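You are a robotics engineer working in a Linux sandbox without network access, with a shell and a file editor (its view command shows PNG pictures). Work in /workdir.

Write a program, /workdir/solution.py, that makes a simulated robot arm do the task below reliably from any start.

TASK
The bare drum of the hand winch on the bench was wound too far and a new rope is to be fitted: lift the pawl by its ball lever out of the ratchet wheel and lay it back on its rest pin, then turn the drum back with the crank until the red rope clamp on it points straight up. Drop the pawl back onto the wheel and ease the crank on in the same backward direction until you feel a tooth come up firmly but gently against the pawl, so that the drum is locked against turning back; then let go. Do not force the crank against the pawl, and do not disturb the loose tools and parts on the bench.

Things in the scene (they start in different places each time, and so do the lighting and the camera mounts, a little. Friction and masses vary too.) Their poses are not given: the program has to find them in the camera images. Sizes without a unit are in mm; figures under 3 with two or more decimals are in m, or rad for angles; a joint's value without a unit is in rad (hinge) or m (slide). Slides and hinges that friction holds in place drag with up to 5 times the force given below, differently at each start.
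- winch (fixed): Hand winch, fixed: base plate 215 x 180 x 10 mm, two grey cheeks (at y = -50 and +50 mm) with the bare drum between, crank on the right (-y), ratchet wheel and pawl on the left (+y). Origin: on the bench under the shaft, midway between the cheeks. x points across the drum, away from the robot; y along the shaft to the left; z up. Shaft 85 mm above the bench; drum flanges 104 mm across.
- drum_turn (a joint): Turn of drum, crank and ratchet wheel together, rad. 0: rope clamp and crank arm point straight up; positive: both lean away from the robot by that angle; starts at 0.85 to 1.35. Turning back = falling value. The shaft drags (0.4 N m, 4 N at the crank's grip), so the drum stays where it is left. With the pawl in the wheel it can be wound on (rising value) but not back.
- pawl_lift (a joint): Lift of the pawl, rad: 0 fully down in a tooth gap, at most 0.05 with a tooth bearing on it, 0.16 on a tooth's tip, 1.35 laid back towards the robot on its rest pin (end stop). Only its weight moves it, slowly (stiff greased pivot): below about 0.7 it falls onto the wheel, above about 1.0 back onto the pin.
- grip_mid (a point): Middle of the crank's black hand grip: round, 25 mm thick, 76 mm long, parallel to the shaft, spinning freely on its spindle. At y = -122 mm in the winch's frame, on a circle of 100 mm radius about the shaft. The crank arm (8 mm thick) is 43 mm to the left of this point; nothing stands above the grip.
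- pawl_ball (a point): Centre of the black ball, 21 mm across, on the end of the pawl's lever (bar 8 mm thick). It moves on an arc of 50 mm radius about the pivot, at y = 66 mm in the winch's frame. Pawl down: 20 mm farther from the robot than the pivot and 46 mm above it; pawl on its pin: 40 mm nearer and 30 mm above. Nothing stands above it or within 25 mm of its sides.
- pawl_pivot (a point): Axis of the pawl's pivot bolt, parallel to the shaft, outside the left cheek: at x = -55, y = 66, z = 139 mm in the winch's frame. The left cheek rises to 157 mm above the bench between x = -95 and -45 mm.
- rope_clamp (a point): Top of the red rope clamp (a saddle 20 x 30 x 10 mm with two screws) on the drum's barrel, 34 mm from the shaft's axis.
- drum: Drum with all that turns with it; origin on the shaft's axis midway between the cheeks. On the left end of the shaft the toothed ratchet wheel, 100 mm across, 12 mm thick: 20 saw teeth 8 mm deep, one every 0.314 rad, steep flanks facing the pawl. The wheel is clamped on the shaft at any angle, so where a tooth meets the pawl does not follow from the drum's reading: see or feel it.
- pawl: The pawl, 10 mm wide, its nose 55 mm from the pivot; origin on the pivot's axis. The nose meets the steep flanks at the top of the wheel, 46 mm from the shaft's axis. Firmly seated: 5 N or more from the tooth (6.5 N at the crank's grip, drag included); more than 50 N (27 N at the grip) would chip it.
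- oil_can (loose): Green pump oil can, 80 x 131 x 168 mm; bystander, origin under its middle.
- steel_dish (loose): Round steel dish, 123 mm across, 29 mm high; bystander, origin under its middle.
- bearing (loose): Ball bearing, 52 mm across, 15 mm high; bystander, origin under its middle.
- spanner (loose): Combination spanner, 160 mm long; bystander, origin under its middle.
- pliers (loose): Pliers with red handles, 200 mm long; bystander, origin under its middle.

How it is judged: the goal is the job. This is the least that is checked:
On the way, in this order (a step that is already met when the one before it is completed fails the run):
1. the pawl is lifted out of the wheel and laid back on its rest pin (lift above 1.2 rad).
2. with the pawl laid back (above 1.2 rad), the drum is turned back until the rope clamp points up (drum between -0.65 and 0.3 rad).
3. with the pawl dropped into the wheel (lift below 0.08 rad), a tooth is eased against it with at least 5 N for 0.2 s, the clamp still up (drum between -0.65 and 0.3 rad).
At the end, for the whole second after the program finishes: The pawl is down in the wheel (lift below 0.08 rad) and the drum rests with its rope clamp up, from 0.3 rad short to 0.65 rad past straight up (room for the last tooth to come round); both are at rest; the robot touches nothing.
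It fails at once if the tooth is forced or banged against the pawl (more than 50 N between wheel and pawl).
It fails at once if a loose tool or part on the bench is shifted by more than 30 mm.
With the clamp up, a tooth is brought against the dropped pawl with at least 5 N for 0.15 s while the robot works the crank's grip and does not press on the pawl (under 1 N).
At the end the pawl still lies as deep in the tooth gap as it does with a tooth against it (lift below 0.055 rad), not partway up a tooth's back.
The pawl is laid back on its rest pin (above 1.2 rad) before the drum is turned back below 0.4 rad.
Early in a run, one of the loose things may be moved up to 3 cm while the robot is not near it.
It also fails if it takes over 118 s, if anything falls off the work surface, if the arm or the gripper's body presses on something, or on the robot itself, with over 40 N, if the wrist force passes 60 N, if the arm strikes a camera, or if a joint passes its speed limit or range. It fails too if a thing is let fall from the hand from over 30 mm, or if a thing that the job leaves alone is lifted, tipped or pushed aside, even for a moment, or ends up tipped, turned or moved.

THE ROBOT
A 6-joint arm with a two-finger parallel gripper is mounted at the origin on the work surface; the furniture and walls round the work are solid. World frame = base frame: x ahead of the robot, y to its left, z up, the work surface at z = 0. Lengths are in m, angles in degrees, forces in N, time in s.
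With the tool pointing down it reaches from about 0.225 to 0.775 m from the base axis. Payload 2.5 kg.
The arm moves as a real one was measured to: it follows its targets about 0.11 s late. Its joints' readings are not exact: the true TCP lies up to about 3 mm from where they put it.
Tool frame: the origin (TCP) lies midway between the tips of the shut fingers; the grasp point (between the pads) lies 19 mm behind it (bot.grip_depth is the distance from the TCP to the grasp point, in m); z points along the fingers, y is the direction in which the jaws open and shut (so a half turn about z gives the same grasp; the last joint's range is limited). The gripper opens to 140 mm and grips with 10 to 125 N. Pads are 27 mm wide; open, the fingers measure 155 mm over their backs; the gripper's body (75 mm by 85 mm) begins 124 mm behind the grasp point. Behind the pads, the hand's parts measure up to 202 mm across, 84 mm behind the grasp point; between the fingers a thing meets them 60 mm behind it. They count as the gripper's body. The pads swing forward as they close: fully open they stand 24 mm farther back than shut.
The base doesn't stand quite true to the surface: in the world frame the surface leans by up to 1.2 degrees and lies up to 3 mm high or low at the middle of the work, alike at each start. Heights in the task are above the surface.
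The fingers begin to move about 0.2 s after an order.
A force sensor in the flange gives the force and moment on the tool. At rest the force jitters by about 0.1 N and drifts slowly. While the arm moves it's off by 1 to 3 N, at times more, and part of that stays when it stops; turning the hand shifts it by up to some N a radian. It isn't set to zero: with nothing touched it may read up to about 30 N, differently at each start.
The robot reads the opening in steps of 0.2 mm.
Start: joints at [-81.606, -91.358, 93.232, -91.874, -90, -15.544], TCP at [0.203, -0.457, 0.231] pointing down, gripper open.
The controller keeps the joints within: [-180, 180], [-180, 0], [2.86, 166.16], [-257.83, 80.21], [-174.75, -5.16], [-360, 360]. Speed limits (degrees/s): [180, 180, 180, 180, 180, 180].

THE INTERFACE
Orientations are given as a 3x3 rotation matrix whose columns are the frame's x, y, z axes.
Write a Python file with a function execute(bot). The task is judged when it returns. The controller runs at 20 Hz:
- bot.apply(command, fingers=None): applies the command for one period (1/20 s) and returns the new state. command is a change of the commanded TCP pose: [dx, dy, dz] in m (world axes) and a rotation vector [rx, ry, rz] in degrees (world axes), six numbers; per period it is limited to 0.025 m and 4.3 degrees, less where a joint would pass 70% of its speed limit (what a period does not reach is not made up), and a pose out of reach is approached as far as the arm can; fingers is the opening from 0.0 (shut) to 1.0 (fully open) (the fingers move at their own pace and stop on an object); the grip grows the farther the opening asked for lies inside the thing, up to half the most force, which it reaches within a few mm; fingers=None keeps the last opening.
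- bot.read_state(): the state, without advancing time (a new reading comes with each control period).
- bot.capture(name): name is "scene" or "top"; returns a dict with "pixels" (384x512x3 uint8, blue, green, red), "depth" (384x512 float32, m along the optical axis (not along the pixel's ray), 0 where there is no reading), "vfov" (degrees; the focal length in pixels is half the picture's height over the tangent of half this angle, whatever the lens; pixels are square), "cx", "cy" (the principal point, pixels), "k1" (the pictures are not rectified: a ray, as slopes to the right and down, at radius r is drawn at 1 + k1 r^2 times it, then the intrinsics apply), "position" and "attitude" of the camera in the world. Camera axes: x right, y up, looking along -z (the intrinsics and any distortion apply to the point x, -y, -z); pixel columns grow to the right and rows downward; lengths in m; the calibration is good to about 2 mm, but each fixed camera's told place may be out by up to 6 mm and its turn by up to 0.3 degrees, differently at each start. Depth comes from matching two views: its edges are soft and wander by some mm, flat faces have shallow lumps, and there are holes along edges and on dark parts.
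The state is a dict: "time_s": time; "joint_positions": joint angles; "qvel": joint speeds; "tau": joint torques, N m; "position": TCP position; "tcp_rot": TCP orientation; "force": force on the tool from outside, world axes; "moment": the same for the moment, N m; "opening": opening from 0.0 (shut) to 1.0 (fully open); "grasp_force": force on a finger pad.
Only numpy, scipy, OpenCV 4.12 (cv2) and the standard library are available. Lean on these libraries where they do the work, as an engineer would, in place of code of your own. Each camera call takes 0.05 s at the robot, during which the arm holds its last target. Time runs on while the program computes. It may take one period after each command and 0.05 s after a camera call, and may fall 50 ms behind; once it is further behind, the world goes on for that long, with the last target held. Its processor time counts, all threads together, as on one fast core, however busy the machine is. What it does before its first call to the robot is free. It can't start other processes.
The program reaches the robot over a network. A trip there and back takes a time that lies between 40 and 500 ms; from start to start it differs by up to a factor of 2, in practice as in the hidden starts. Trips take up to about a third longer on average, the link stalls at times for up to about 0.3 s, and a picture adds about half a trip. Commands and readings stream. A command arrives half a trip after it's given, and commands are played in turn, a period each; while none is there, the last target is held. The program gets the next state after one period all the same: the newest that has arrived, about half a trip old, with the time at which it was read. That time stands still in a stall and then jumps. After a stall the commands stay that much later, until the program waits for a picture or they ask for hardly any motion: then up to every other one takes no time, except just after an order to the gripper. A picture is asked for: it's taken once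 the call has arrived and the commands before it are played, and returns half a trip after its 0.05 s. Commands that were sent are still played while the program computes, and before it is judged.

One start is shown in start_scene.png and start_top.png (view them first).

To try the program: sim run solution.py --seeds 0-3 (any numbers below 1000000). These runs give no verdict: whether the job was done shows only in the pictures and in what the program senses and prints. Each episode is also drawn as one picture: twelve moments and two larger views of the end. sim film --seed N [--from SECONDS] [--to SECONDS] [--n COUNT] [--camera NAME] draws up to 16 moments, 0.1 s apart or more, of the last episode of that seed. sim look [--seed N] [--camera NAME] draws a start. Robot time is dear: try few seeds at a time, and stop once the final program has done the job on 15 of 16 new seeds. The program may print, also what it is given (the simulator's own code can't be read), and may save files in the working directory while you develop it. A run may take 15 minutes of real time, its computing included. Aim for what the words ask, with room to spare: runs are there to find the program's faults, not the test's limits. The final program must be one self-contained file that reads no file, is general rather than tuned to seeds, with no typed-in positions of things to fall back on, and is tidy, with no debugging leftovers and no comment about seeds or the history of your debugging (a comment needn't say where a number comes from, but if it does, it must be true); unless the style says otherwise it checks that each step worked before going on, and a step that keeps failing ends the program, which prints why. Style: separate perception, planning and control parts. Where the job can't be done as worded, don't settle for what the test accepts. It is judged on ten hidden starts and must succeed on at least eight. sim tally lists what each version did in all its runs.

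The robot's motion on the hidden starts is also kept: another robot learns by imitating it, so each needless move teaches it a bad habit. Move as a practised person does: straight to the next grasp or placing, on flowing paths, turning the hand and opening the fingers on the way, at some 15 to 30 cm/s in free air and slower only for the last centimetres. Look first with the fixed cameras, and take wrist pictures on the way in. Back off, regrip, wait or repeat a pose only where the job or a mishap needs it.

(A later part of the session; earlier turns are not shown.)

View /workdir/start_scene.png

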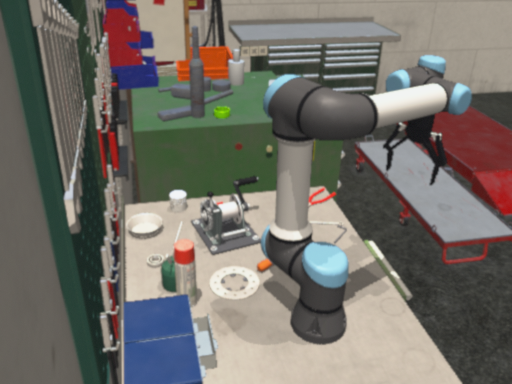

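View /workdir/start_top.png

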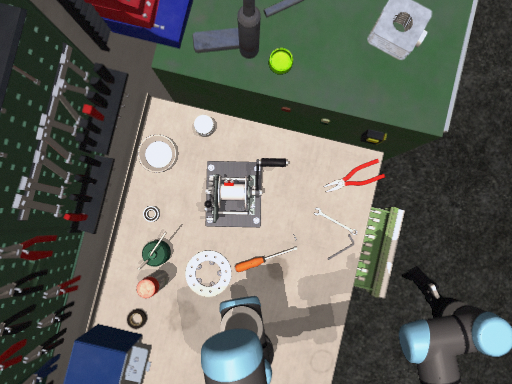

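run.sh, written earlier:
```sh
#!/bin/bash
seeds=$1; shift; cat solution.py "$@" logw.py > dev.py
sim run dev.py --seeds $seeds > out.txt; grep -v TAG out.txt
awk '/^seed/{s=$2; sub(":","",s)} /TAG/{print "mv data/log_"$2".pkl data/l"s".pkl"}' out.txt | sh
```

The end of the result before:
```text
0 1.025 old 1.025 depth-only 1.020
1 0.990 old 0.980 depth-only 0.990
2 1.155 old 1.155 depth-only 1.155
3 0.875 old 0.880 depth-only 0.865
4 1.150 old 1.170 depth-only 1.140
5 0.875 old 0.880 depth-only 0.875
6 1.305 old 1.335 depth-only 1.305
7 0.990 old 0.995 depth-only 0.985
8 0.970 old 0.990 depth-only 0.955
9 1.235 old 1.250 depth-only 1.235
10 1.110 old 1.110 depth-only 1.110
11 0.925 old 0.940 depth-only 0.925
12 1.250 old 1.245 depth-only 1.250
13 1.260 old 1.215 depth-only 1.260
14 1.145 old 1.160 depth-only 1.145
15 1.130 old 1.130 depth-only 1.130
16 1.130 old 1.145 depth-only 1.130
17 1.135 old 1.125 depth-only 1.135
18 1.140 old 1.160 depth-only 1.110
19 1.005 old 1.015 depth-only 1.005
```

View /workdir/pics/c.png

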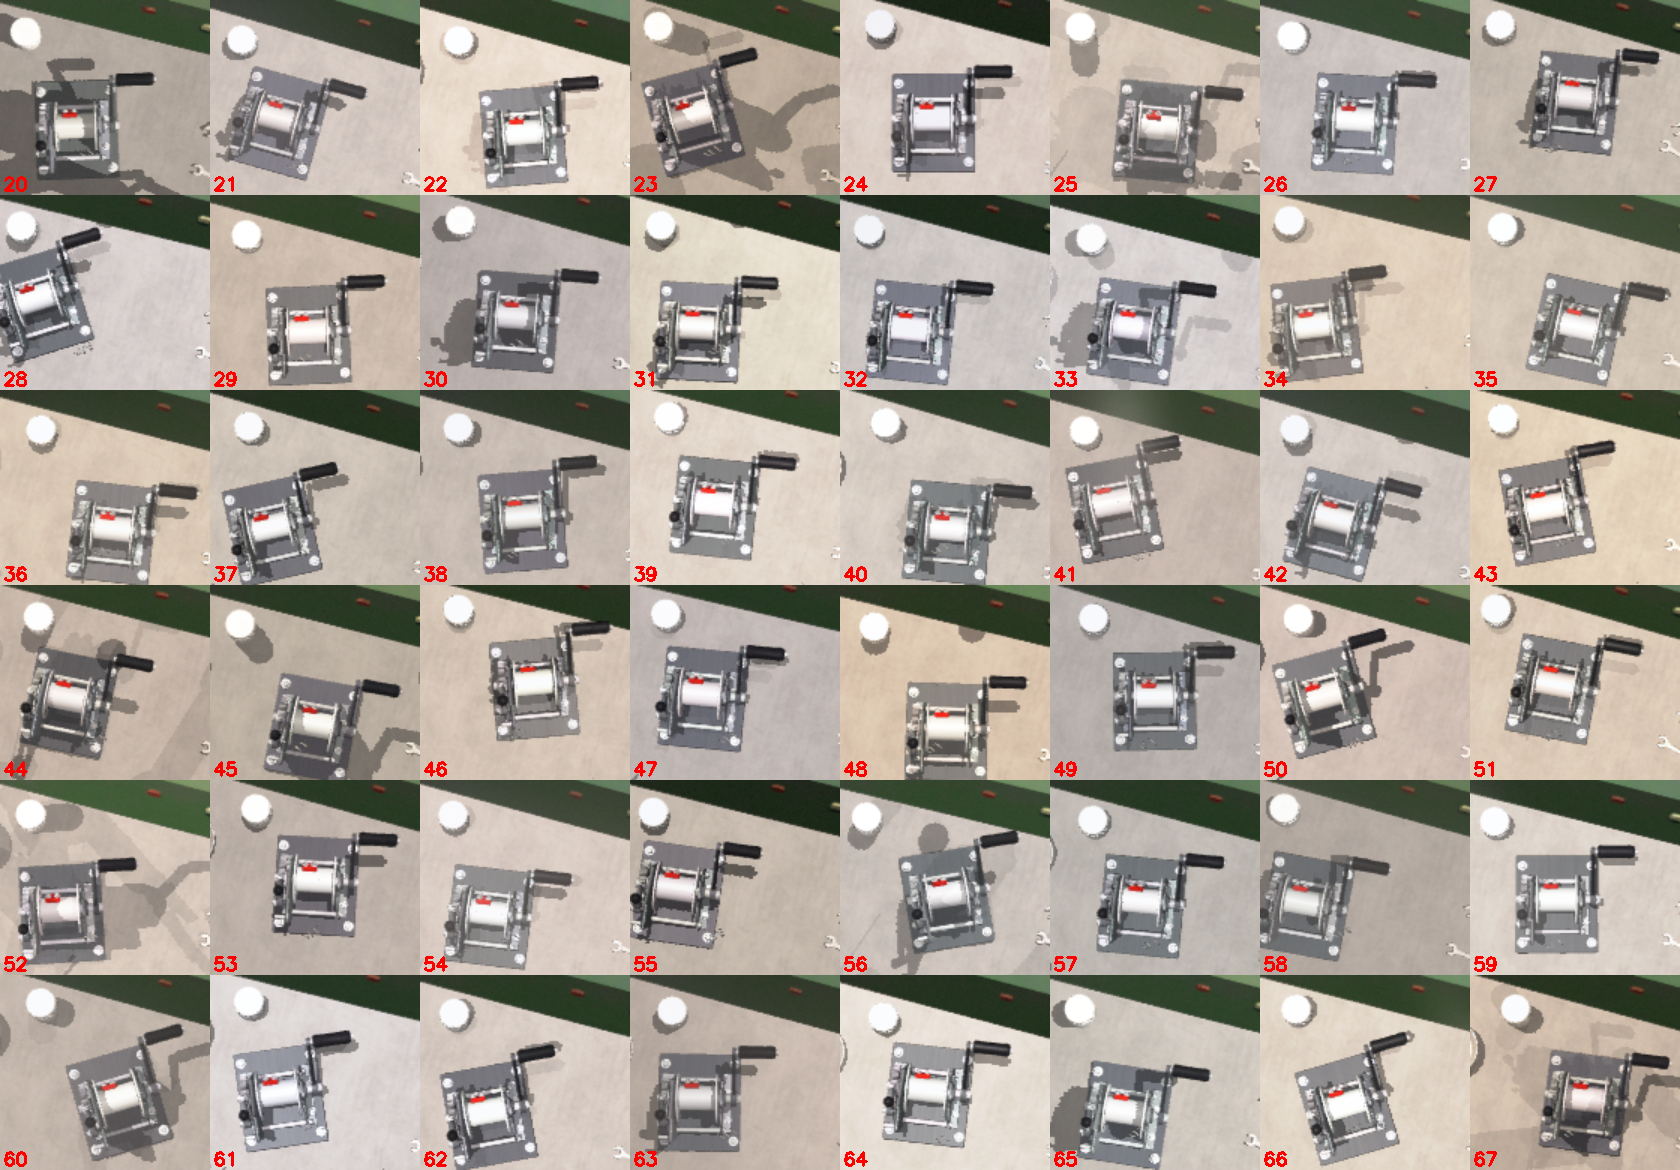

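```bash
cd /workdir; python3 - <<'E'
s=open('solution.py').read()
s=s.replace("    misfit = (np.abs(np.ma.median(gaps, axis=0)) + gaps.std(0)).filled(np.inf)\n","    slope = np.ma.maximum(gaps.std(0) - 0.005, 0)\n    misfit = (np.abs(np.ma.median(gaps, axis=0)) + slope).filled(np.inf)\n")
open('solution.py','w').write(s)
from solution import *
import old,pickle
r=[]
for i in range(20):
    d=pickle.load(open(f'data/s{i}.pkl','rb')); v=View(d['top'][0]); register_to_robot(v,d['state']['joint_positions']); w=find_winch(v); th=find_turn(v,w)
    o=old.find_turn(old.View(d['top'][0],v.correction),w); v.grey[:]=50
    r.append([th-o,find_turn(v,w)-o])
print(np.array(r).T.round(3))
E
S="13 46 20 23 25 41"; for s in $S; do ./run.sh $s | grep -v -e drawn -e ' run$' -e printed; done; S=$(for s in $S; do [ -f data/l$s.pkl ] && echo $s; done); python3 show.py $S; python3 st.py $S
```

```text
[[ 0.     0.005  0.    -0.005 -0.015  0.02  -0.03   0.    -0.01  -0.015
   0.    -0.015  0.     0.045 -0.015  0.    -0.015  0.01  -0.02  -0.005]
 [-0.005  0.005  0.    -0.015 -0.015  0.02  -0.03   0.     0.01  -0.015
   0.    -0.015  0.     0.045 -0.015  0.    -0.015  0.01  -0.025  0.01 ]]
seed 13: ran (36.52 s)
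  peaks (forces smoothed over 0.04 s; joint_speed as a share of its limit): {'wrist_N': 20.29, 'joint_speed': 0.27}
    The clamp is up and the drum is locked on its pawl.
seed 46: ran (30.52 s)
  peaks (forces smoothed over 0.04 s; joint_speed as a share of its limit): {'wrist_N': 19.65, 'joint_speed': 0.26}
    The clamp is up and the drum is locked on its pawl.
seed 20: ran (30.7 s)
  peaks (forces smoothed over 0.04 s; joint_speed as a share of its limit): {'wrist_N': 21.27, 'joint_speed': 0.29}
    The clamp is up and the drum is locked on its pawl.
seed 23: ran (24.47 s, 0.05 s of it while the program computed)
  peaks (forces smoothed over 0.04 s; joint_speed as a share of its limit): {'wrist_N': 18.76, 'joint_speed': 0.3}
    The clamp is up and the drum is locked on its pawl.
seed 25: ran (30.32 s)
  peaks (forces smoothed over 0.04 s; joint_speed as a share of its limit): {'wrist_N': 17.59, 'joint_speed': 0.3}
    The clamp is up and the drum is locked on its pawl.
seed 41: ran (33.41 s)
  peaks (forces smoothed over 0.04 s; joint_speed as a share of its limit): {'wrist_N': 18.17, 'joint_speed': 0.27}
    The clamp is up and the drum is locked on its pawl.
13 xy 0.58 -0.02 yaw 0.03 th 1.26 | 0.15(0.52/0.07) 1.36(0.55/0.10) 0.14(0.50/0.06) 0.01(0.52/0.07) 0.01(0.52/0.07)
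     grasp F [-2.8  0.6  3.6] max|F| 20.6 end F [ 10.5   0.4 -11.2] pos [   4.9 -122.2  162.7] t 12.5
     grasp F [-4.8  0.6  1.7] max|F| 21.8 end F [18.4  0.2  4.3] pos [ -26.  -122.8  157.1] t 32.9
46 xy 0.58 -0.03 yaw 0.08 th 1.30 | 0.14(0.68/0.12) 1.34(0.70/0.07) 0.13(0.67/0.12) 0.02(0.66/0.11) 0.02(0.65/0.11)
     grasp F [-13.7   1.2   0.3] max|F| 15.1 end F [10.2  2.   3.8] pos [   5.7 -121.9  167.7] t 11.6
     grasp F [1.6 0.5 2.9] max|F| 21.1 end F [18.   0.3  2.1] pos [ -15.6 -122.3  164.9] t 27.1
20 xy 0.53 0.03 yaw 0.02 th 1.05 | 0.14(0.55/0.35) 1.37(0.69/-0.01) 0.12(0.59/0.07) 0.04(0.62/0.13) -0.00(0.64/0.14)
     grasp F [-5.1  0.6  2.1] max|F| 12.4 end F [10.2  2.8  2.8] pos [   3.6 -121.8  166.7] t 11.5
     grasp F [ 1.9 -0.1  2.2] max|F| 22.3 end F [20.3 -0.   1.9] pos [ -16.7 -122.1  164.2] t 27.0
23 xy 0.55 0.05 yaw 0.30 th 0.90 | 0.05(0.75/0.25) 1.38(0.64/0.12) 0.06(0.71/0.18) 0.03(0.73/0.18) 0.01(0.72/0.18)
     grasp F [ 5.8 -0.2  0.5] max|F| 11.9 end F [8.4 0.3 5.4] pos [   4.4 -122.3  168.4] t 10.8
     grasp F [1.5 0.3 2.6] max|F| 18.6 end F [17.4 -0.7 -0. ] pos [  -3.3 -122.4  167.3] t 21.2
25 xy 0.52 -0.04 yaw -0.07 th 0.85 | 0.08(0.42/0.06) 1.40(0.40/0.11) 0.15(0.45/0.06) 0.03(0.42/0.06) 0.03(0.41/0.07)
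     grasp F [-5.1  0.7  1.4] max|F| 14.7 end F [ 9.8  1.6 -0.5] pos [   3.7 -122.   166. ] t 10.6
     grasp F [-0.5  0.8  2.8] max|F| 18.0 end F [16.2  0.2  2.9] pos [ -20.  -122.3  162.9] t 27.0
41 xy 0.58 0.07 yaw 0.20 th 1.26 | 0.14(0.48/0.09) 1.32(0.65/-0.05) 0.14(0.47/0.09) 0.01(0.49/0.09) 0.01(0.48/0.09)
     grasp F [0.6 0.5 2.8] max|F| 11.3 end F [8.3 0.9 2.1] pos [   4.2 -122.   167.5] t 11.8
     grasp F [-0.5  0.8  7.2] max|F| 19.2 end F [16.9  0.2  3.3] pos [ -24.2 -122.2  163. ] t 30.2
```

View /workdir/pics/p.png

```bash
cd /workdir; cat > m.py <<'E'
import pickle,sys
src=open('solution.py').read().replace("    return WinchFrame(*fit","    print('plate %.0f'%-fit.fun,end='')\n    return WinchFrame(*fit").replace("    return turns[scores","    print(' grip %.2f'%scores.max(),end='')\n    if V: print(np.c_[turns,gaps.T*1000,scores][80:115:3].round(2))\n    return turns[scores").replace("    view.correction += np","    print((np.array(shifts)[:,:2]*1000).round(1).tolist(),end=' ')\n    view.correction += np")
exec(src); np.set_printoptions(suppress=True)
for s in sys.argv[1:]:
    V=s=='13'; s0,rows,caps=pickle.load(open(f'data/l{s}.pkl','rb')); print(s,end=' ')
    v=View(caps[0][2]); register_to_robot(v,s0['joint_positions']); w=find_winch(v); th=find_turn(v,w); r=room_behind_grip(v,w,th); print(' room %.3f tilt %.0f'%(r,np.degrees(crank_tilt(r))))
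E
python3 m.py 13 46 20 23 25 41
```

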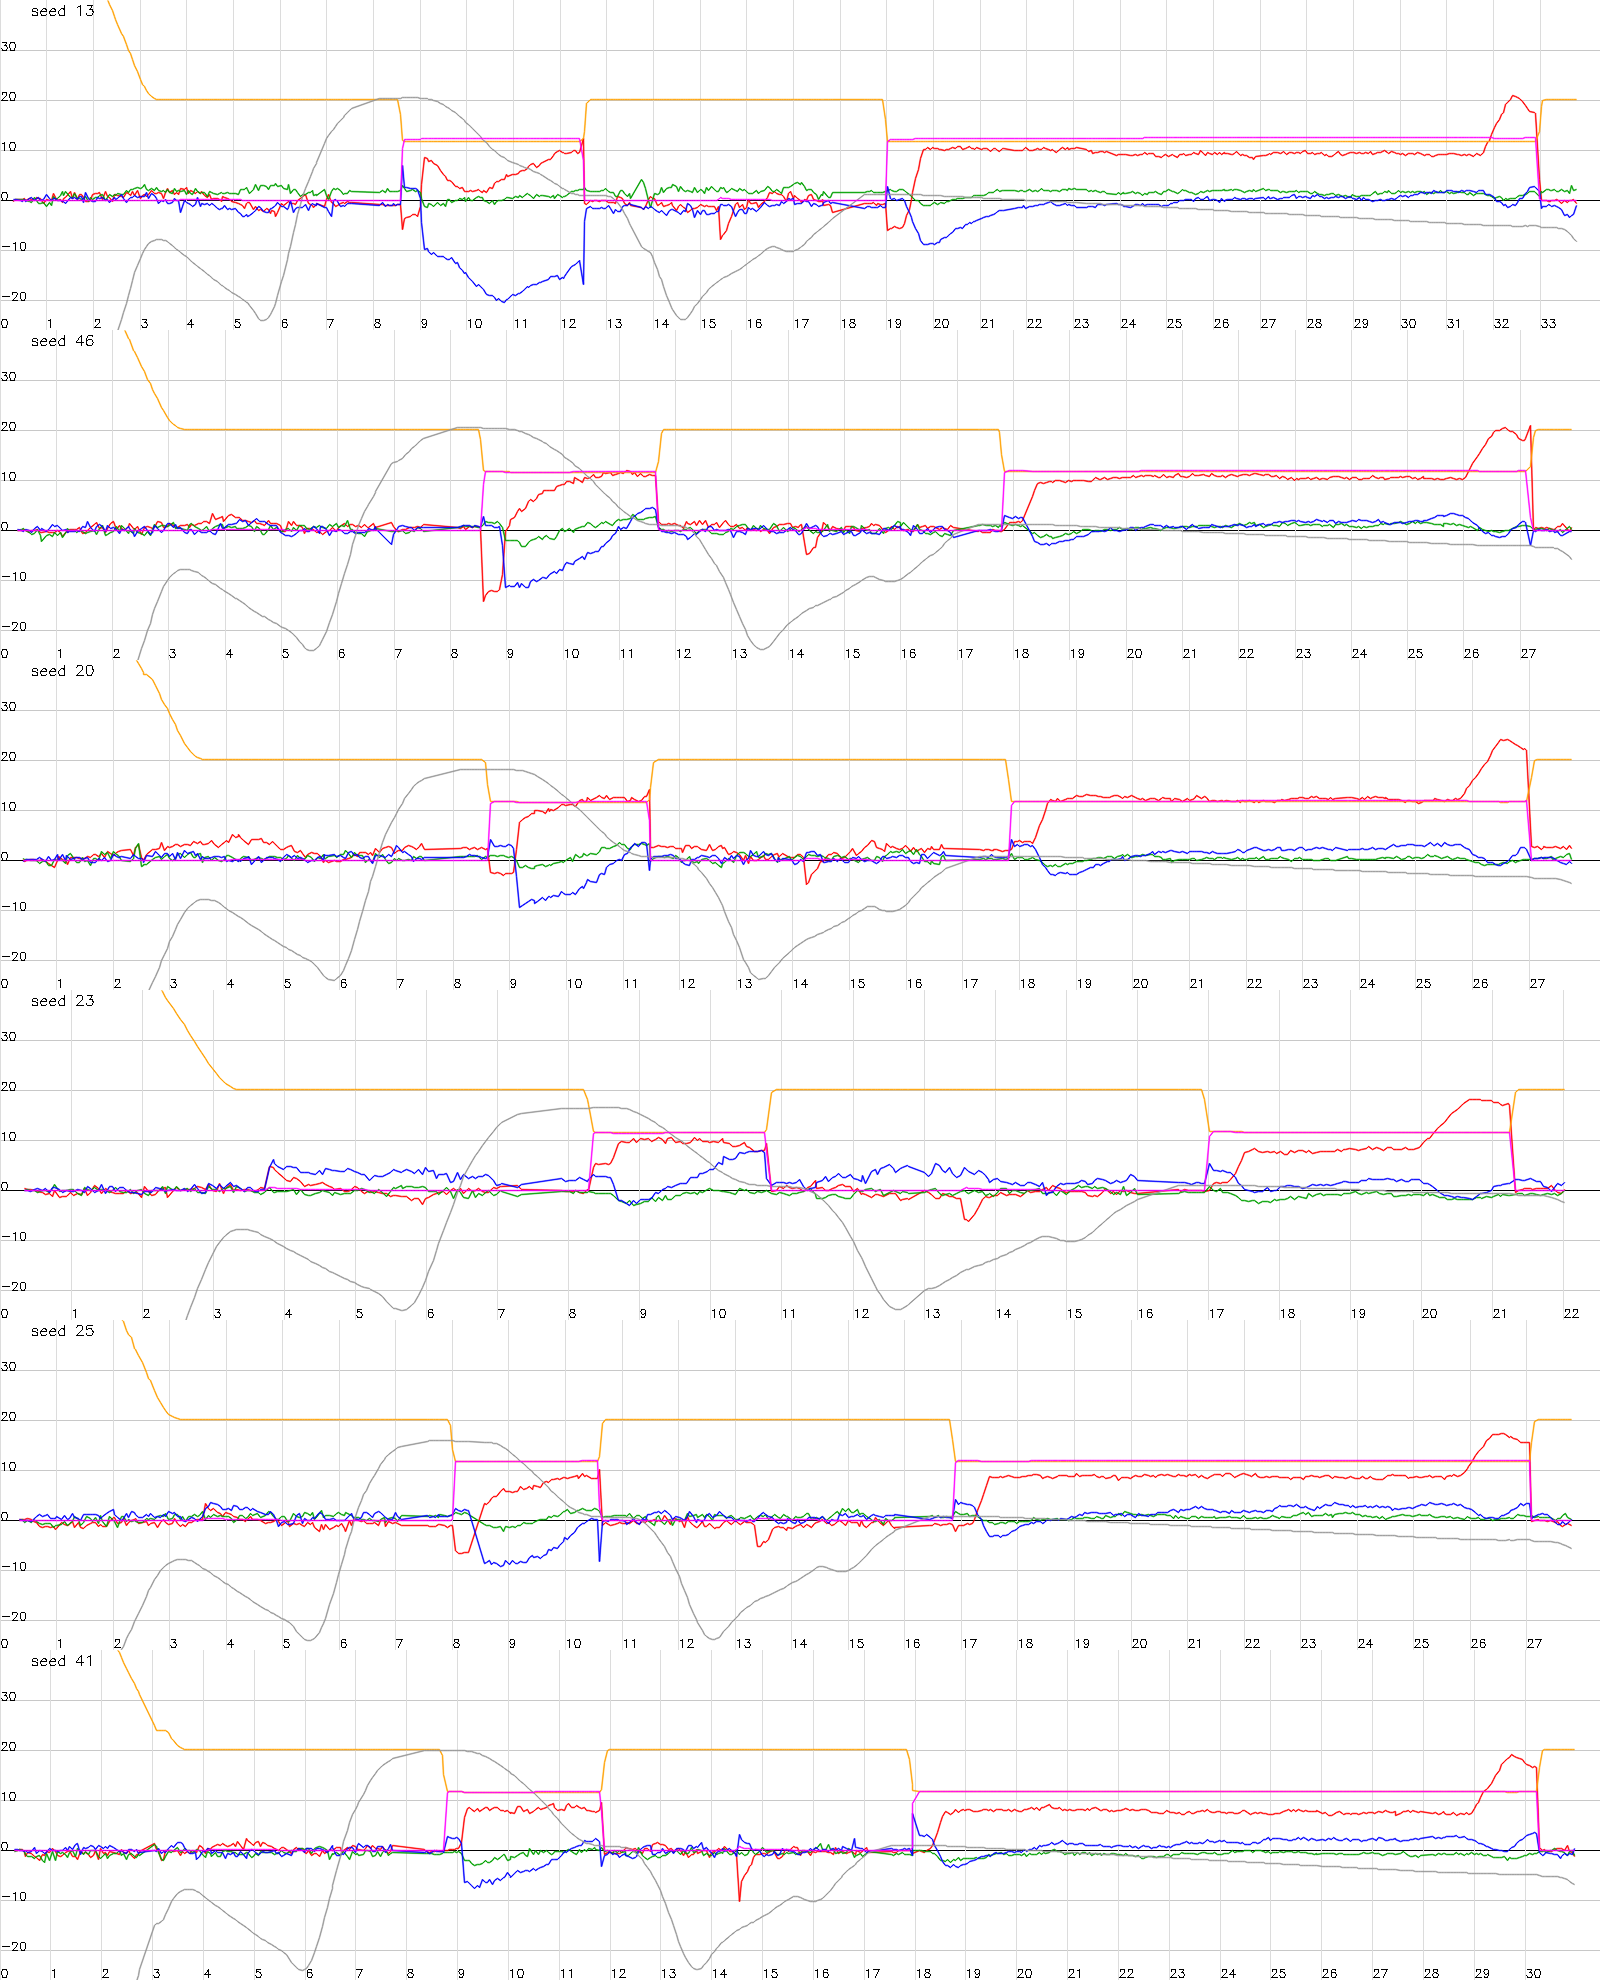

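```text
13 [[-2.6, -0.8], [-1.0, -1.3]] plate 48 grip 1.51[[  1.15   2.53   2.79   5.84  16.27   1.31]
 [  1.17   1.83   1.78   5.33  16.03   1.35]
 [  1.18   0.56   1.56   4.32  15.26   1.4 ]
 [  1.2   -1.65   0.23   2.9   18.81   1.35]
 [  1.21  -3.73  -1.19   1.48  17.22   1.44]
 [  1.23  -5.16  -2.56   0.79  12.09   1.49]
 [  1.24  -6.67  -3.49  -0.64   9.53   1.44]
 [  1.26  -8.03  -5.07   0.61   8.06   1.42]
 [  1.27  -8.7   -6.52   6.2    5.75   1.48]
 [  1.29 -10.93  -7.97   4.75   5.16   1.35]
 [  1.3  -12.39  -9.2    3.29   2.87   1.25]
 [  1.32 -13.07  -9.27   1.83   2.3    1.22]]
 room 0.054 tilt 21
46 [[-0.3, 5.2], [1.2, 5.0]] plate 55 grip 1.68 room 0.056 tilt 20
20 [[3.5, 7.6], [2.5, 7.1]] plate 37 grip 2.06 room 0.124 tilt 12
23 [[0.3, 1.9], [2.4, 1.5]] plate 40 grip 1.82 room 0.114 tilt 12
25 [[6.6, 2.5], [5.1, 4.1]] plate 45 grip 1.68 room 0.139 tilt 12
41 [[6.6, 0.6], [5.5, 0.7]] plate 52 grip 1.30 room 0.071 tilt 12
```

```bash
cd /workdir; python3 - <<'E'
s=open('solution.py').read()
s=s.replace("(-0.004, -0.0013, 0.0013, 0.004)","(-0.003, 0.0, 0.003)").replace("gaps.std(0) - 0.005","gaps.std(0) - 0.007")
s=s.replace("BALL_OPENING = 0.040\nGRIP_OPENING = 0.040\n","WORK_OPENING = 0.040\n").replace("BALL_OPENING","WORK_OPENING").replace("GRIP_OPENING","WORK_OPENING")
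open('solution.py','w').write(s)
from solution import *
import old,pickle
r=[]
for i in range(20):
    d=pickle.load(open(f'data/s{i}.pkl','rb')); v=View(d['top'][0]); register_to_robot(v,d['state']['joint_positions']); w=find_winch(v); th=find_turn(v,w)
    o=old.find_turn(old.View(d['top'][0],v.correction),w); v.grey[:]=50
    r.append([o,th-o,find_turn(v,w)-o])
print(np.array(r).T.round(3))
E
sed -n '/^def find_turn/,$p' solution.py
```

```text
[[ 1.025  0.98   1.155  0.88   1.17   0.88   1.335  0.995  0.99   1.25
   1.11   0.94   1.245  1.215  1.16   1.13   1.145  1.125  1.16   1.015]
 [-0.005  0.    -0.015  0.    -0.02   0.015 -0.03   0.    -0.005 -0.01
  -0.01  -0.015 -0.01  -0.015 -0.01   0.     0.     0.    -0.035  0.   ]
 [-0.005 -0.005 -0.015 -0.025 -0.02   0.035 -0.03   0.    -0.005 -0.01
  -0.01  -0.015 -0.01  -0.015 -0.01   0.    -0.025  0.    -0.035  0.015]]
def find_turn(view, winch):
    """Drum angle at the start, from the height and the dark outline of the crank's grip."""
    turns = np.arange(0.75, 1.45, 0.005)
    length = np.outer(np.linspace(-0.028, 0.028, 19), [0.0, 1.0, 0.0])
    axes = np.array([grip_point(turn) + length for turn in turns])

    def line(across, up=0.0):
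        return winch.to_world(axes + [across, 0.0, up])

    def edge_contrast(side):
        inside, outside = (view.brightness(line(side * (GRIP_RADIUS + margin)))
                           for margin in (-0.003, 0.003))
        return np.log((outside + 10) / (inside + 10)).mean(1)

    # The grip's top is level; its soft edges pass through the same heights on a slope.
    ridge = np.array([line(across, GRIP_RIDGE) for across in (-0.003, 0.0, 0.003)])
    gaps = np.ma.median(view.depth_misfit(ridge), axis=2)
    slope = np.ma.maximum(gaps.std(0) - 0.007, 0)
    misfit = (np.abs(np.ma.median(gaps, axis=0)) + slope).filled(np.inf)
    scores = (np.maximum(1 - misfit / 0.015, 0)
              + np.maximum(np.minimum(edge_contrast(1), edge_contrast(-1)), 0))
    if scores.max() < 0.4:
        raise StepFailed("the crank's grip is not in view")
    return turns[scores.argmax()]


def room_behind_grip(view, winch, turn):
    """Distance from the grip's axis to whatever stands tall beyond it."""
    points = winch.from_world(view.cloud(2)) - grip_point(turn)
    beyond = points[(points[:, 0] > 0) & (np.abs(points[:, 1]) < 0.025) & (points[:, 2] > 0.03)]
    return np.percentile(beyond[:, 0], 1) if len(beyond) else np.inf


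def find_lift(view, winch):
    """Lift of the pawl, from where on its arc the black ball shows; None if it does not."""
    lifts = np.arange(-0.1, LIFT_ON_PIN + 0.15, 0.01)
    centres = np.array([ball_point(lift) for lift in lifts])[:, None]
    inside = view.brightness(winch.to_world(centres + np.vstack([ring(0.004, 6), ring(0.008)])))
    outside = view.brightness(winch.to_world(centres + ring(BALL_RADIUS + 0.003, 16)))
    scores = np.log(outside + 10).mean(1) - np.log(np.percentile(inside, 80, axis=1) + 10)
    return lifts[scores.argmax()] if scores.max() > 0.1 else None


# ------------------------------------------------------------------- planning
# A hand pose is [x, y, z, tilt, twist, opening] in the winch's frame. With tilt
# and twist at zero the fingers point down and the jaws open across the drum; a
# positive tilt leans the hand towards the robot.

TRAVEL_HEIGHT = 0.230
TRAVEL_SPEED = 0.28
ARRIVAL_SPEED = 0.06
LEVER_SPEED = 0.05
ACCELERATION = 0.6
WORK_OPENING = 0.040
LAID_BACK_LIFT = 1.27
DROP_LIFT = 0.40
CRANK_TILTS = np.radians(np.arange(12, 36))
# Corners of a finger's back at WORK_OPENING: (off the hand's axis, behind the grasp point).
KNUCKLES = np.array([[0.050, 0.046], [0.070, 0.090]])
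KNUCKLE_CLEARANCE = 0.020


def hand_pose(position, opening, tilt=0.0):
    return np.r_[position, tilt, 0.0, opening]


def backed_off(pose, height):
    """The pose drawn back along the fingers up to a height."""
    return pose + np.r_[radial(-pose[3]) * (height - pose[2]) / np.cos(pose[3]), 0, 0, 0]


def ball_pose(lift, depth, side):
    """Jaws round the ball, its centre `depth` behind the finger tips.

    side is +1 with the far pad on the ball, -1 with the near pad, 0 with neither.
    The hand leans with the lever and keeps a little to the left of the cheek.
    """
    tilt = np.radians(30) * lift / LIFT_ON_PIN
    slack = WORK_OPENING / 2 - BALL_RADIUS
    position = ball_point(lift) - depth * radial(-tilt) + side * slack * backward(-tilt)
    return hand_pose(position + [0.0, 0.003, 0.0], WORK_OPENING, tilt)


def lever_stroke(start, end):
    """Swing the lever with one pad. The ball rolls towards the tip, so it can't bind."""
    side = np.sign(end - start)
    return [ball_pose(lift, depth, side)
            for lift, depth in zip(np.linspace(start, end, 8), np.linspace(0.015, 0.006, 8))]


def crank_tilt(room):
    """Least lean of the hand that keeps its knuckles off what stands behind the grip."""
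    for tilt in CRANK_TILTS:
        if (KNUCKLES @ [np.cos(tilt), -np.sin(tilt)]).max() + KNUCKLE_CLEARANCE < room:
            return tilt
    return CRANK_TILTS[-1]


def grip_pose(point, tilt, grip_depth, opening):
    return hand_pose(point - grip_depth * radial(-tilt), opening, tilt)


def route_via_lever(start, lift_from, lift_to, goal):
    """Waypoints (pose, speed limit) from start, over the lever's stroke, to goal."""
    astride = ball_pose(lift_from, 0.012, 0)
    stroke = lever_stroke(lift_from, lift_to)
    clear = ball_pose(lift_to, -0.005, 0.7 * np.sign(lift_to - lift_from))
    route = [(start, TRAVEL_SPEED)]
    if start[2] < TRAVEL_HEIGHT - 0.01:
        route.append((backed_off(start, TRAVEL_HEIGHT), TRAVEL_SPEED))
    route += [(backed_off(astride, TRAVEL_HEIGHT), TRAVEL_SPEED), (astride, ARRIVAL_SPEED)]
    route += [(pose, LEVER_SPEED) for pose in stroke]
    route += [(pose, TRAVEL_SPEED) for pose in
              (clear, backed_off(clear, TRAVEL_HEIGHT), backed_off(goal, TRAVEL_HEIGHT))]
    return route + [(goal, ARRIVAL_SPEED)]


def route_straight(start, goal, speed):
    return [(pose, speed) for pose in np.linspace(start, goal, 3)]


def trajectory(route, blend=0.04):
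    """One pose per period along a route, with rounded corners, from rest to rest."""
    knots = np.array([np.r_[pose, speed] for pose, speed in route])
    controls = [knots[0]]
    for a, b in zip(knots, knots[1:]):
        share = blend / max(np.linalg.norm((b - a)[:3]), 1e-9)
        if share < 0.25:
            controls += [a + 2 * share * (b - a), b - 2 * share * (b - a)]
        controls.append(b)
    spans = len(controls) - 2
    curve = interpolate.BSpline(np.r_[0, 0, np.arange(spans + 1), spans, spans], controls, 2)
    path = curve(np.linspace(0, spans, 25 * spans))

    # Turning counts as travel of the wrist.
    moves = np.diff(path[:, :5] * [1, 1, 1, 0.1, 0.1], axis=0)
    steps = np.linalg.norm(moves, axis=1) + 1e-9
    bend = np.linalg.norm(np.diff(moves / steps[:, None], axis=0), axis=1) / steps[1:]
    speed = np.minimum(path[:, 6], np.r_[0, np.sqrt(ACCELERATION / (bend + 1e-6)), 0])
    for i, step in enumerate(steps):
        speed[i + 1] = min(speed[i + 1], np.sqrt(speed[i] ** 2 + 2 * ACCELERATION * step))
    for i, step in reversed(list(enumerate(steps))):
        speed[i] = min(speed[i], np.sqrt(speed[i + 1] ** 2 + 2 * ACCELERATION * step))
    times = np.r_[0, np.cumsum(2 * steps / (speed[1:] + speed[:-1]))]
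    ticks = np.linspace(0, times[-1], int(np.ceil(times[-1] / PERIOD)) + 1)[1:]
    return interpolate.interp1d(times, path[:, :6], axis=0)(ticks)


# -------------------------------------------------------------------- control

HAND_DOWN = np.array([[0.0, -1.0, 0.0], [-1.0, 0.0, 0.0], [0.0, 0.0, -1.0]])
FREE_OPENING = 0.037      # wider than this, the pads are clear of the grip
SQUEEZE_OPENING = 0.021
BLOCKED_FORCE = 32.0
ARM_STIFFNESS = 9000.0    # N/m
YIELD_RATE = 1.3e-4       # m/s per N of force that does not turn the crank
TURN_SPEED = 0.6
TURN_ACCELERATION = 1.5
EASE_SPEED = 0.028        # slow enough to stop gently although the force is felt late
SEAT_FORCE = 5.5          # at the grip, on top of the drag
SEATED_LIFT = 0.10        # most that the camera reads for a pawl deep in a gap
ATTEMPTS = 3


class Arm:
    """The robot, commanded and felt in the winch's frame."""

    def __init__(self, bot, winch):
        self.bot, self.winch = bot, winch
        self.state = bot.read_state()
        self.attitude = np.asarray(self.state["tcp_rot"])
        turned = Rotation.from_matrix(winch.axes.T @ self.attitude @ HAND_DOWN.T)
        twist, lean, _ = turned.as_euler("ZYX")
        self.pose = np.r_[winch.from_world(self.state["position"]), -lean, twist, self.opening]
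        self.free_forces = deque([np.array(self.state["force"])], maxlen=5)

    @property
    def opening(self):
        return self.state["opening"] * FULL_OPENING

    @property
    def force(self):
        """Force on the hand, zeroed on its last readings with open jaws."""
        return (self.state["force"] - np.median(self.free_forces, axis=0)) @ self.winch.axes

    def step(self, pose):
        """Command a pose for one period; tell whether a new reading came back."""
        turned = Rotation.from_euler("ZY", [pose[4], -pose[3]]).as_matrix()
        attitude = self.winch.axes @ turned @ HAND_DOWN
        turn = Rotation.from_matrix(attitude @ self.attitude.T).as_rotvec(degrees=True)
        move = self.winch.axes @ (pose[:3] - self.pose[:3])
        before = self.state["time_s"]
        self.state = self.bot.apply(np.r_[move, turn], fingers=pose[5] / FULL_OPENING)
        self.pose, self.attitude = np.array(pose), attitude
        fresh = self.state["time_s"] > before
        if fresh and self.opening > FREE_OPENING:
            self.free_forces.append(np.array(self.state["force"]))
        return fresh

    def order_jaws(self, opening):
        self.step(np.r_[self.pose[:5], opening])

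    def wait_until(self, condition, complaint, timeout=3.0):
        for _ in range(round(timeout / PERIOD)):
            self.step(self.pose)
            if condition():
                return
        raise StepFailed(complaint)

    def follow(self, route):
        untouched = np.median(self.free_forces, axis=0)
        for pose in trajectory(route):
            self.step(pose)
            if np.linalg.norm(self.state["force"] - untouched) > BLOCKED_FORCE:
                raise StepFailed("the hand ran into something on its way")


class Crank:
    """Works the crank by its grip, yielding to forces that do not turn it."""

    def __init__(self, arm, turn, tilt):
        self.arm, self.turn, self.tilt = arm, turn, tilt
        self.offset = np.zeros(3)
        self.drag = None

    def pose(self, opening=WORK_OPENING):
        point = grip_point(self.turn) + self.offset
        return grip_pose(point, self.tilt, self.arm.bot.grip_depth, opening)

    def is_held(self):
        return (self.arm.state["grasp_force"] > 20
                and abs(self.arm.opening - 2 * GRIP_RADIUS) < 0.005)

    def grasp(self):
        self.arm.order_jaws(SQUEEZE_OPENING)
        self.arm.wait_until(self.is_held, "the fingers did not close on the crank's grip")

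    def release(self):
        self.arm.order_jaws(WORK_OPENING)
        self.arm.wait_until(lambda: self.arm.opening > 2 * GRIP_RADIUS + 0.004,
                            "the fingers did not open")

    def resistance(self):
        return -self.arm.force @ backward(self.turn)

    def binding(self):
        return self.arm.force + self.resistance() * backward(self.turn)

    def advance(self, speed):
        """Turn back for one period; tell whether a new reading came back."""
        self.turn -= speed * PERIOD
        self.offset += YIELD_RATE * PERIOD * self.binding()
        return self.arm.step(self.pose(SQUEEZE_OPENING))

    def turn_upright(self):
        """Turn the free drum back until the clamp is up, and learn the shaft's drag."""
        felt, speed, give = deque(maxlen=16), 0.0, 0.0
        while self.turn + give > 0.002:
            ease = np.clip(2 - np.linalg.norm(self.binding()) / 10, 0.2, 1)
            speed = min(speed + TURN_ACCELERATION * PERIOD, TURN_SPEED * ease,
                        np.sqrt(TURN_ACCELERATION * (self.turn + give)))
            if self.advance(speed):
                felt.append(self.resistance())
                self.drag = np.median(felt)
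                give = self.drag / ARM_STIFFNESS / CRANK_RADIUS
            if max(self.resistance(), np.linalg.norm(self.binding()) - 10) > BLOCKED_FORCE:
                raise StepFailed("the crank is blocked although the pawl is laid back")
        if not self.is_held():
            raise StepFailed("the crank's grip slipped from the fingers")
        self.turn += give

    def seat_tooth(self):
        """Ease the crank back until a tooth bears steadily on the pawl."""
        last_turn = self.turn - TOOTH_PITCH - 0.15
        fresh, firm_readings = True, 0
        for _ in range(round(35 / PERIOD)):
            load = self.resistance() - self.drag
            firm_readings = firm_readings + fresh if load > SEAT_FORCE else 0
            if firm_readings >= 8:
                return
            if self.turn < last_turn:
                break
            # No advance without a new reading, so a stalled link can't add to the push.
            ease = np.clip((SEAT_FORCE + 1 - load) / SEAT_FORCE, 0, 1) if fresh else 0.0
            fresh = self.advance(EASE_SPEED * ease)
        raise StepFailed("no tooth came up against the pawl")


# -------------------------------------------------------------------- the job

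def set_pawl(arm, crank, look, lift, stroke_end, rest_range):
    """Swing the pawl's lever and go on to the crank, where the arm leaves the pawl in view."""
    low, high = rest_range
    for _ in range(ATTEMPTS):
        arm.follow(route_via_lever(arm.pose, lift, stroke_end, crank.pose()))
        # The pawl sinks slowly, so it gets a few looks before the stroke is repeated.
        for _ in range(6):
            lift = look()
            if low <= lift <= high:
                return
    raise StepFailed(f"the pawl stays at a lift of {lift:.2f} rad")


def turn_clamp_up(crank):
    crank.grasp()
    crank.turn_upright()
    crank.release()


def lock_drum(arm, crank, look):
    """Seat a tooth on the pawl, let go, and check that the pawl lies deep in the gap."""
    for attempt in range(ATTEMPTS):
        if attempt:
            # What felt like a tooth was drag.
            crank.drag += 3.0
            arm.follow(route_straight(arm.pose, crank.pose(), ARRIVAL_SPEED))
        crank.grasp()
        crank.seat_tooth()
        withdraw(arm, crank)
        if look() < SEATED_LIFT:
            return
    raise StepFailed("the pawl does not lie deep in a tooth gap")


def withdraw(arm, crank):
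    crank.release()
    clear = backed_off(arm.pose, max(arm.pose[2] + 0.01, TRAVEL_HEIGHT))
    arm.follow(route_straight(arm.pose, clear, TRAVEL_SPEED))


def do_job(bot):
    view = View(bot.capture("top"))
    register_to_robot(view, bot.read_state()["joint_positions"])
    winch = find_winch(view)
    turn = find_turn(view, winch)
    arm = Arm(bot, winch)
    crank = Crank(arm, turn, crank_tilt(room_behind_grip(view, winch, turn)))

    def look():
        for _ in range(ATTEMPTS):
            lift = find_lift(View(bot.capture("top"), view.correction), winch)
            if lift is not None:
                return np.clip(lift, 0.0, LIFT_ON_PIN)
        raise StepFailed("the pawl's ball is not in view")

    try:
        set_pawl(arm, crank, look, LIFT_ON_TOOTH / 2, LAID_BACK_LIFT, (1.2, LIFT_ON_PIN))
        turn_clamp_up(crank)
        set_pawl(arm, crank, look, LIFT_ON_PIN, DROP_LIFT, (0.0, LIFT_ON_TOOTH + 0.1))
        lock_drum(arm, crank, look)
    except StepFailed:
        withdraw(arm, crank)
        raise


def execute(bot):
    try:
        do_job(bot)
        print("The clamp is up and the drum is locked on its pawl.")
    except StepFailed as failure:
        print(f"Stopped: {failure}.")
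```

```bash
cd /workdir; python3 - <<'E'
s=open('solution.py').read()
def rep(a,b):
    global s
    assert s.count(a)==1,a
    s=s.replace(a,b)
rep("# most that the camera reads for a pawl deep in a gap","# deep in a gap, with room for the camera's error")
rep("The ball rolls towards the tip, so it can't bind.","The ball rolls towards the tip rather than rubbing.")
rep("BLOCKED_FORCE = 32.0\n","BLOCKED_FORCE = 32.0\nBINDING_LIMIT = 42.0\n")
rep("if max(self.resistance(), np.linalg.norm(self.binding()) - 10) > BLOCKED_FORCE:","if self.resistance() > BLOCKED_FORCE or np.linalg.norm(self.binding()) > BINDING_LIMIT:")
rep("        self.drag = None\n","        self.drag = None\n        self.peak_load = 0.0\n")
rep("            firm_readings = firm_readings + fresh","            self.peak_load = max(self.peak_load, load)\n            firm_readings = firm_readings + fresh")
rep("""        raise


def execute""","""        raise
    print(f"Drum locked with its clamp {-crank.turn:.2f} rad past upright, by at most "
          f"{crank.peak_load:.1f} N at the grip on top of {crank.drag:.1f} N of drag.")


def execute""")
rep("""        print("The clamp is up and the drum is locked on its pawl.")\n""","")
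open('solution.py','w').write(s)
E
sim run solution.py --seeds 1000-1007 | tee f1.txt | grep -v -e printed -e drawn | sed 's/peaks (.*)://'
```

```text
seed 1000: ran (24.87 s)
   {'wrist_N': 21.4, 'joint_speed': 0.32}
    Drum locked with its clamp 0.09 rad past upright, by at most 11.7 N at the grip on top of 9.1 N of drag.
seed 1001: ran (28.47 s)
   {'wrist_N': 16.06, 'joint_speed': 0.3}
    Drum locked with its clamp 0.22 rad past upright, by at most 8.2 N at the grip on top of 7.8 N of drag.
seed 1002: ran (32.02 s)
   {'wrist_N': 18.28, 'joint_speed': 0.33}
    Drum locked with its clamp 0.33 rad past upright, by at most 8.4 N at the grip on top of 10.7 N of drag.
seed 1003: ran (34.61 s)
   {'wrist_N': 15.0, 'joint_speed': 0.27}
    Drum locked with its clamp 0.36 rad past upright, by at most 8.9 N at the grip on top of 6.3 N of drag.
seed 1004: ran (27.34 s, 0.05 s of it while the program computed)
   {'wrist_N': 21.94, 'joint_speed': 0.3}
    Drum locked with its clamp 0.15 rad past upright, by at most 9.9 N at the grip on top of 11.6 N of drag.
seed 1005: ran (28.43 s)
   {'wrist_N': 20.51, 'joint_speed': 0.29}
    Drum locked with its clamp 0.20 rad past upright, by at most 8.8 N at the grip on top of 11.3 N of drag.
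seed 1006: ran (23.04 s)
   {'wrist_N': 18.8, 'joint_speed': 0.29}
    Drum locked with its clamp 0.04 rad past upright, by at most 10.1 N at the grip on top of 7.9 N of drag.
seed 1007: ran (27.65 s)
   {'wrist_N': 20.23, 'joint_speed': 0.32}
    Drum locked with its clamp 0.17 rad past upright, by at most 8.9 N at the grip on top of 10.9 N of drag.
8 run
```

```bash
cd /workdir; sim run solution.py --seeds 1008-1015 | tee f2.txt | grep -v -e printed -e drawn | sed 's/peaks (.*)://'; python3 - <<'E'
import re,cv2,numpy as np
o=[]
for s,p in re.findall(r'seed (\d+) drawn, picture: (\S+)',open('f1.txt').read()+open('f2.txt').read()):
    im=cv2.resize(cv2.imread(p)[780:1020,150:480],None,fx=1.5,fy=1.5,interpolation=2); cv2.putText(im,s,(3,20),0,.6,(0,255,255),2); o.append(im)
cv2.imwrite('pics/ends.png',np.vstack([np.hstack(o[i:i+4]) for i in range(0,16,4)]))
E
sim tally
```

View /workdir/pics/ends.png

```text
seed 1008: ran (27.01 s)
   {'wrist_N': 20.71, 'joint_speed': 0.3}
    Drum locked with its clamp 0.17 rad past upright, by at most 7.9 N at the grip on top of 13.0 N of drag.
seed 1009: ran (31.22 s)
   {'wrist_N': 16.72, 'joint_speed': 0.3}
    Drum locked with its clamp 0.30 rad past upright, by at most 9.1 N at the grip on top of 7.1 N of drag.
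seed 1010: ran (33.21 s)
   {'wrist_N': 18.79, 'joint_speed': 0.29}
    Drum locked with its clamp 0.33 rad past upright, by at most 8.6 N at the grip on top of 10.2 N of drag.
seed 1011: ran (34.74 s, 0.05 s of it while the program computed)
   {'wrist_N': 16.28, 'joint_speed': 0.26}
    Drum locked with its clamp 0.34 rad past upright, by at most 9.8 N at the grip on top of 4.6 N of drag.
seed 1012: ran (23.94 s)
   {'wrist_N': 17.16, 'joint_speed': 0.27}
    Drum locked with its clamp 0.09 rad past upright, by at most 8.2 N at the grip on top of 8.8 N of drag.
seed 1013: ran (31.54 s, 0.05 s of it while the program computed)
   {'wrist_N': 17.26, 'joint_speed': 0.28}
    Drum locked with its clamp 0.28 rad past upright, by at most 8.0 N at the grip on top of 8.8 N of drag.
seed 1014: ran (33.4 s, 0.05 s of it while the program computed)
   {'wrist_N': 21.61, 'joint_speed': 0.31}
    Drum locked with its clamp 0.32 rad past upright, by at most 9.0 N at the grip on top of 11.5 N of drag.
seed 1015: ran (30.14 s, 0.05 s of it while the program computed)
   {'wrist_N': 21.64, 'joint_speed': 0.32}
    Drum locked with its clamp 0.24 rad past upright, by at most 9.8 N at the grip on top of 10.4 N of drag.
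8 run
version 1, cap.py: 6 runs, on seeds 0-5; peak wrist force 0 N, highest fall 0 mm, largest shift of a thing to be left alone 0 mm
version 2, cap.py: 14 runs, on seeds 6-19; peak wrist force 0 N, highest fall 0 mm, largest shift of a thing to be left alone 0 mm
version 3, dev.py: 2 runs, on seeds 0-1; peak wrist force 23 N, highest fall 0 mm, largest shift of a thing to be left alone 0 mm
version 4, dev.py: 4 runs, on seeds 3-6; peak wrist force 26 N, highest fall 0 mm, largest shift of a thing to be left alone 0 mm
version 5, dev.py: 5 runs, on seeds 13-17; peak wrist force 38 N, highest fall 0 mm, largest shift of a thing to be left alone 0 mm
version 6, dev.py: 6 runs, on seeds 13,20,23,25,41,46; peak wrist force 21 N, highest fall 0 mm, largest shift of a thing to be left alone 0 mm
version 7, solution.py as it stands: 16 runs, on seeds 1000-1015; peak wrist force 22 N, highest fall 0 mm, largest shift of a thing to be left alone 0 mm
```

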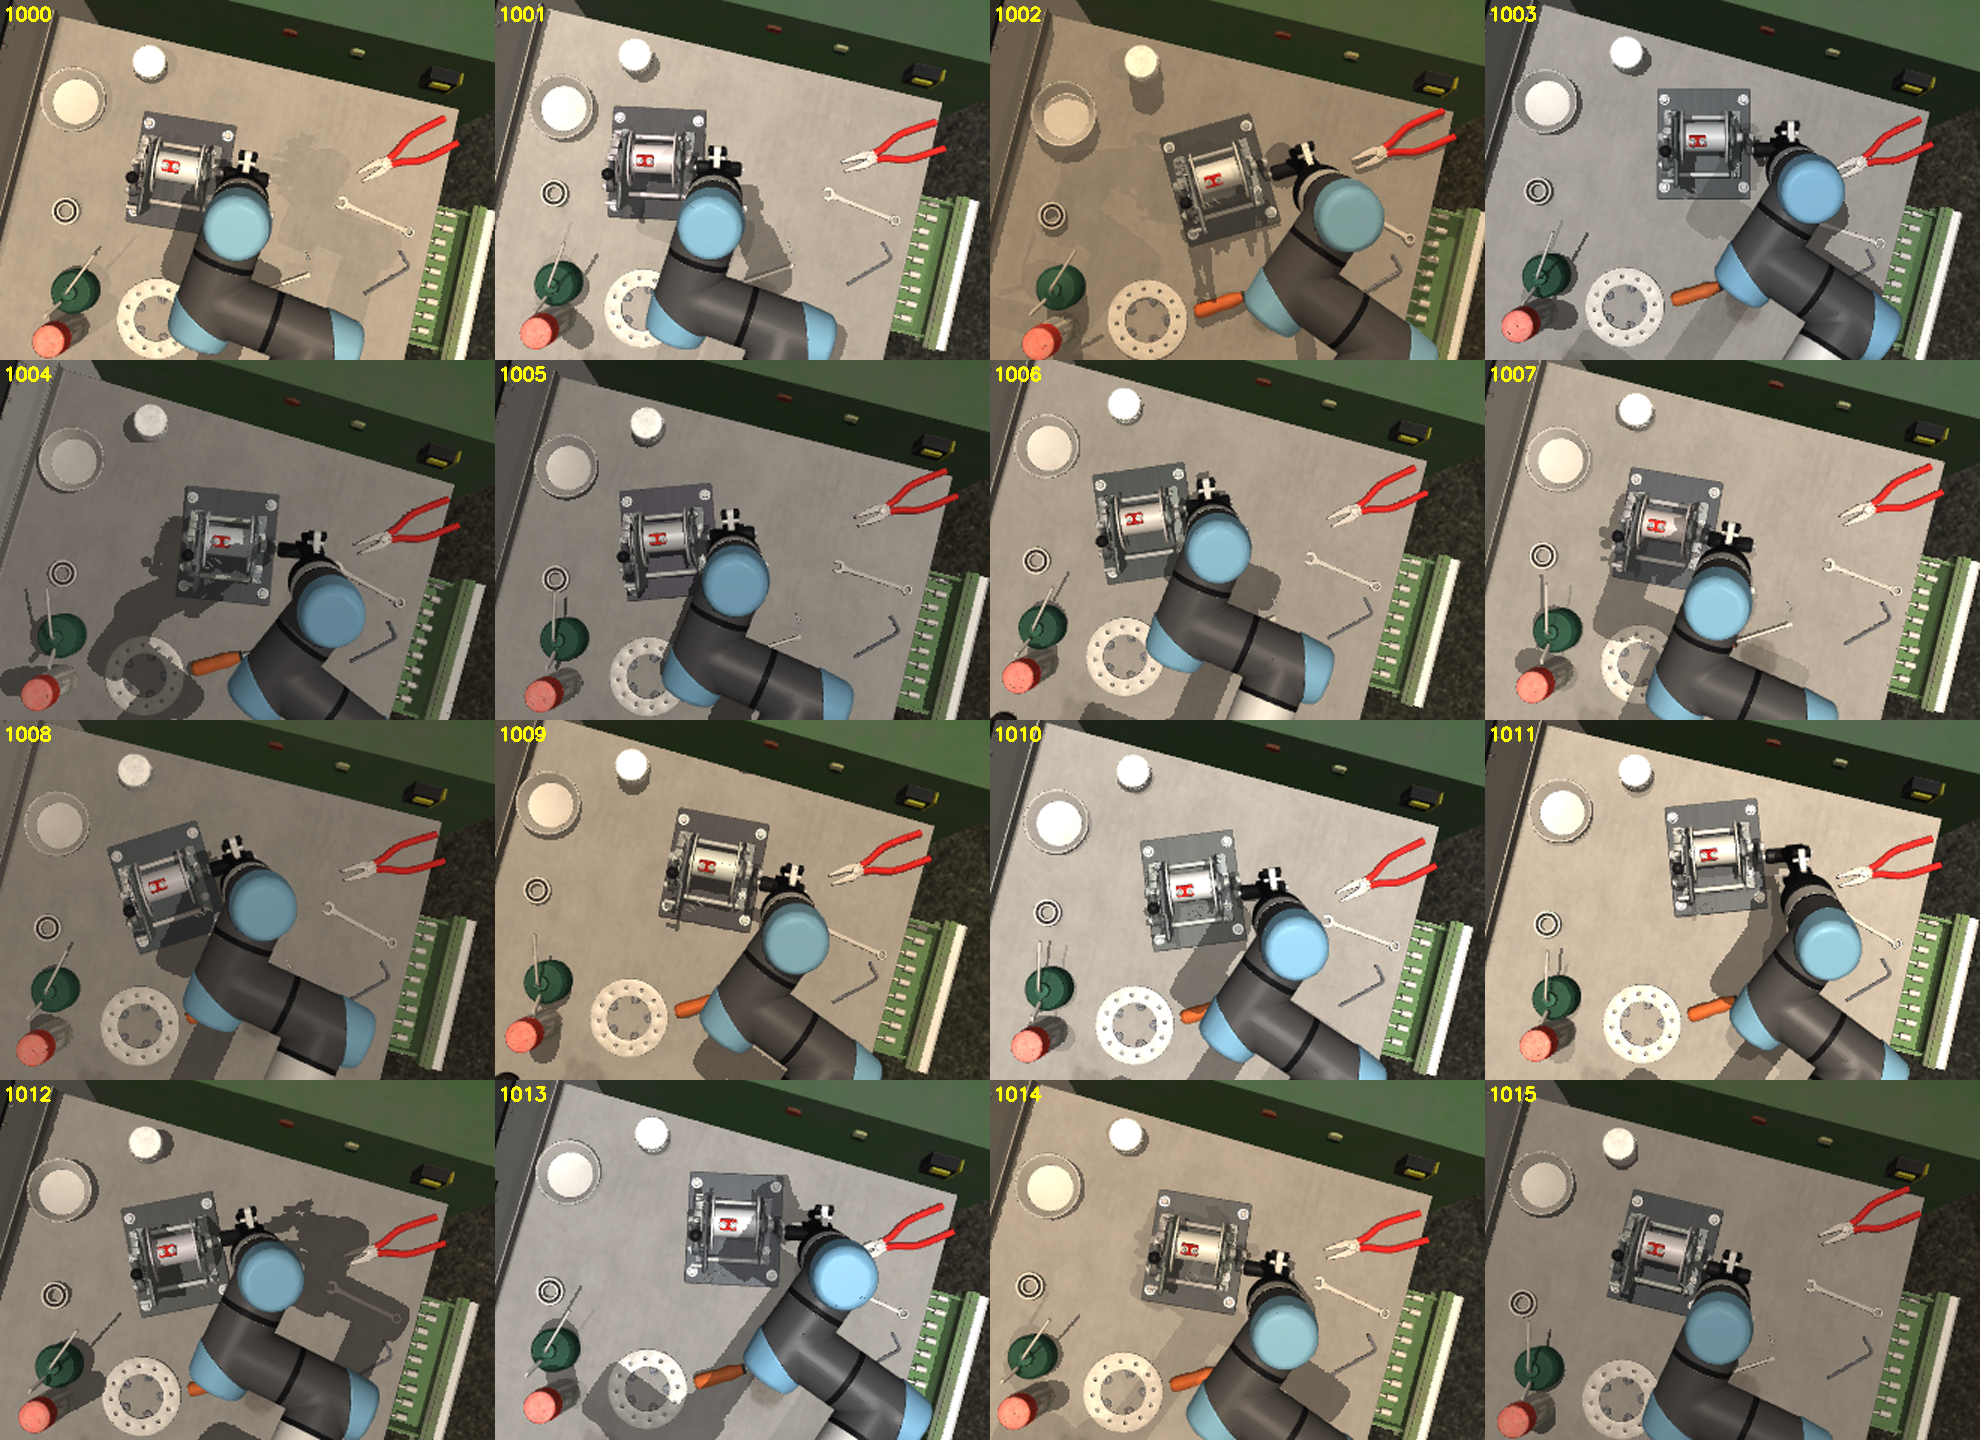

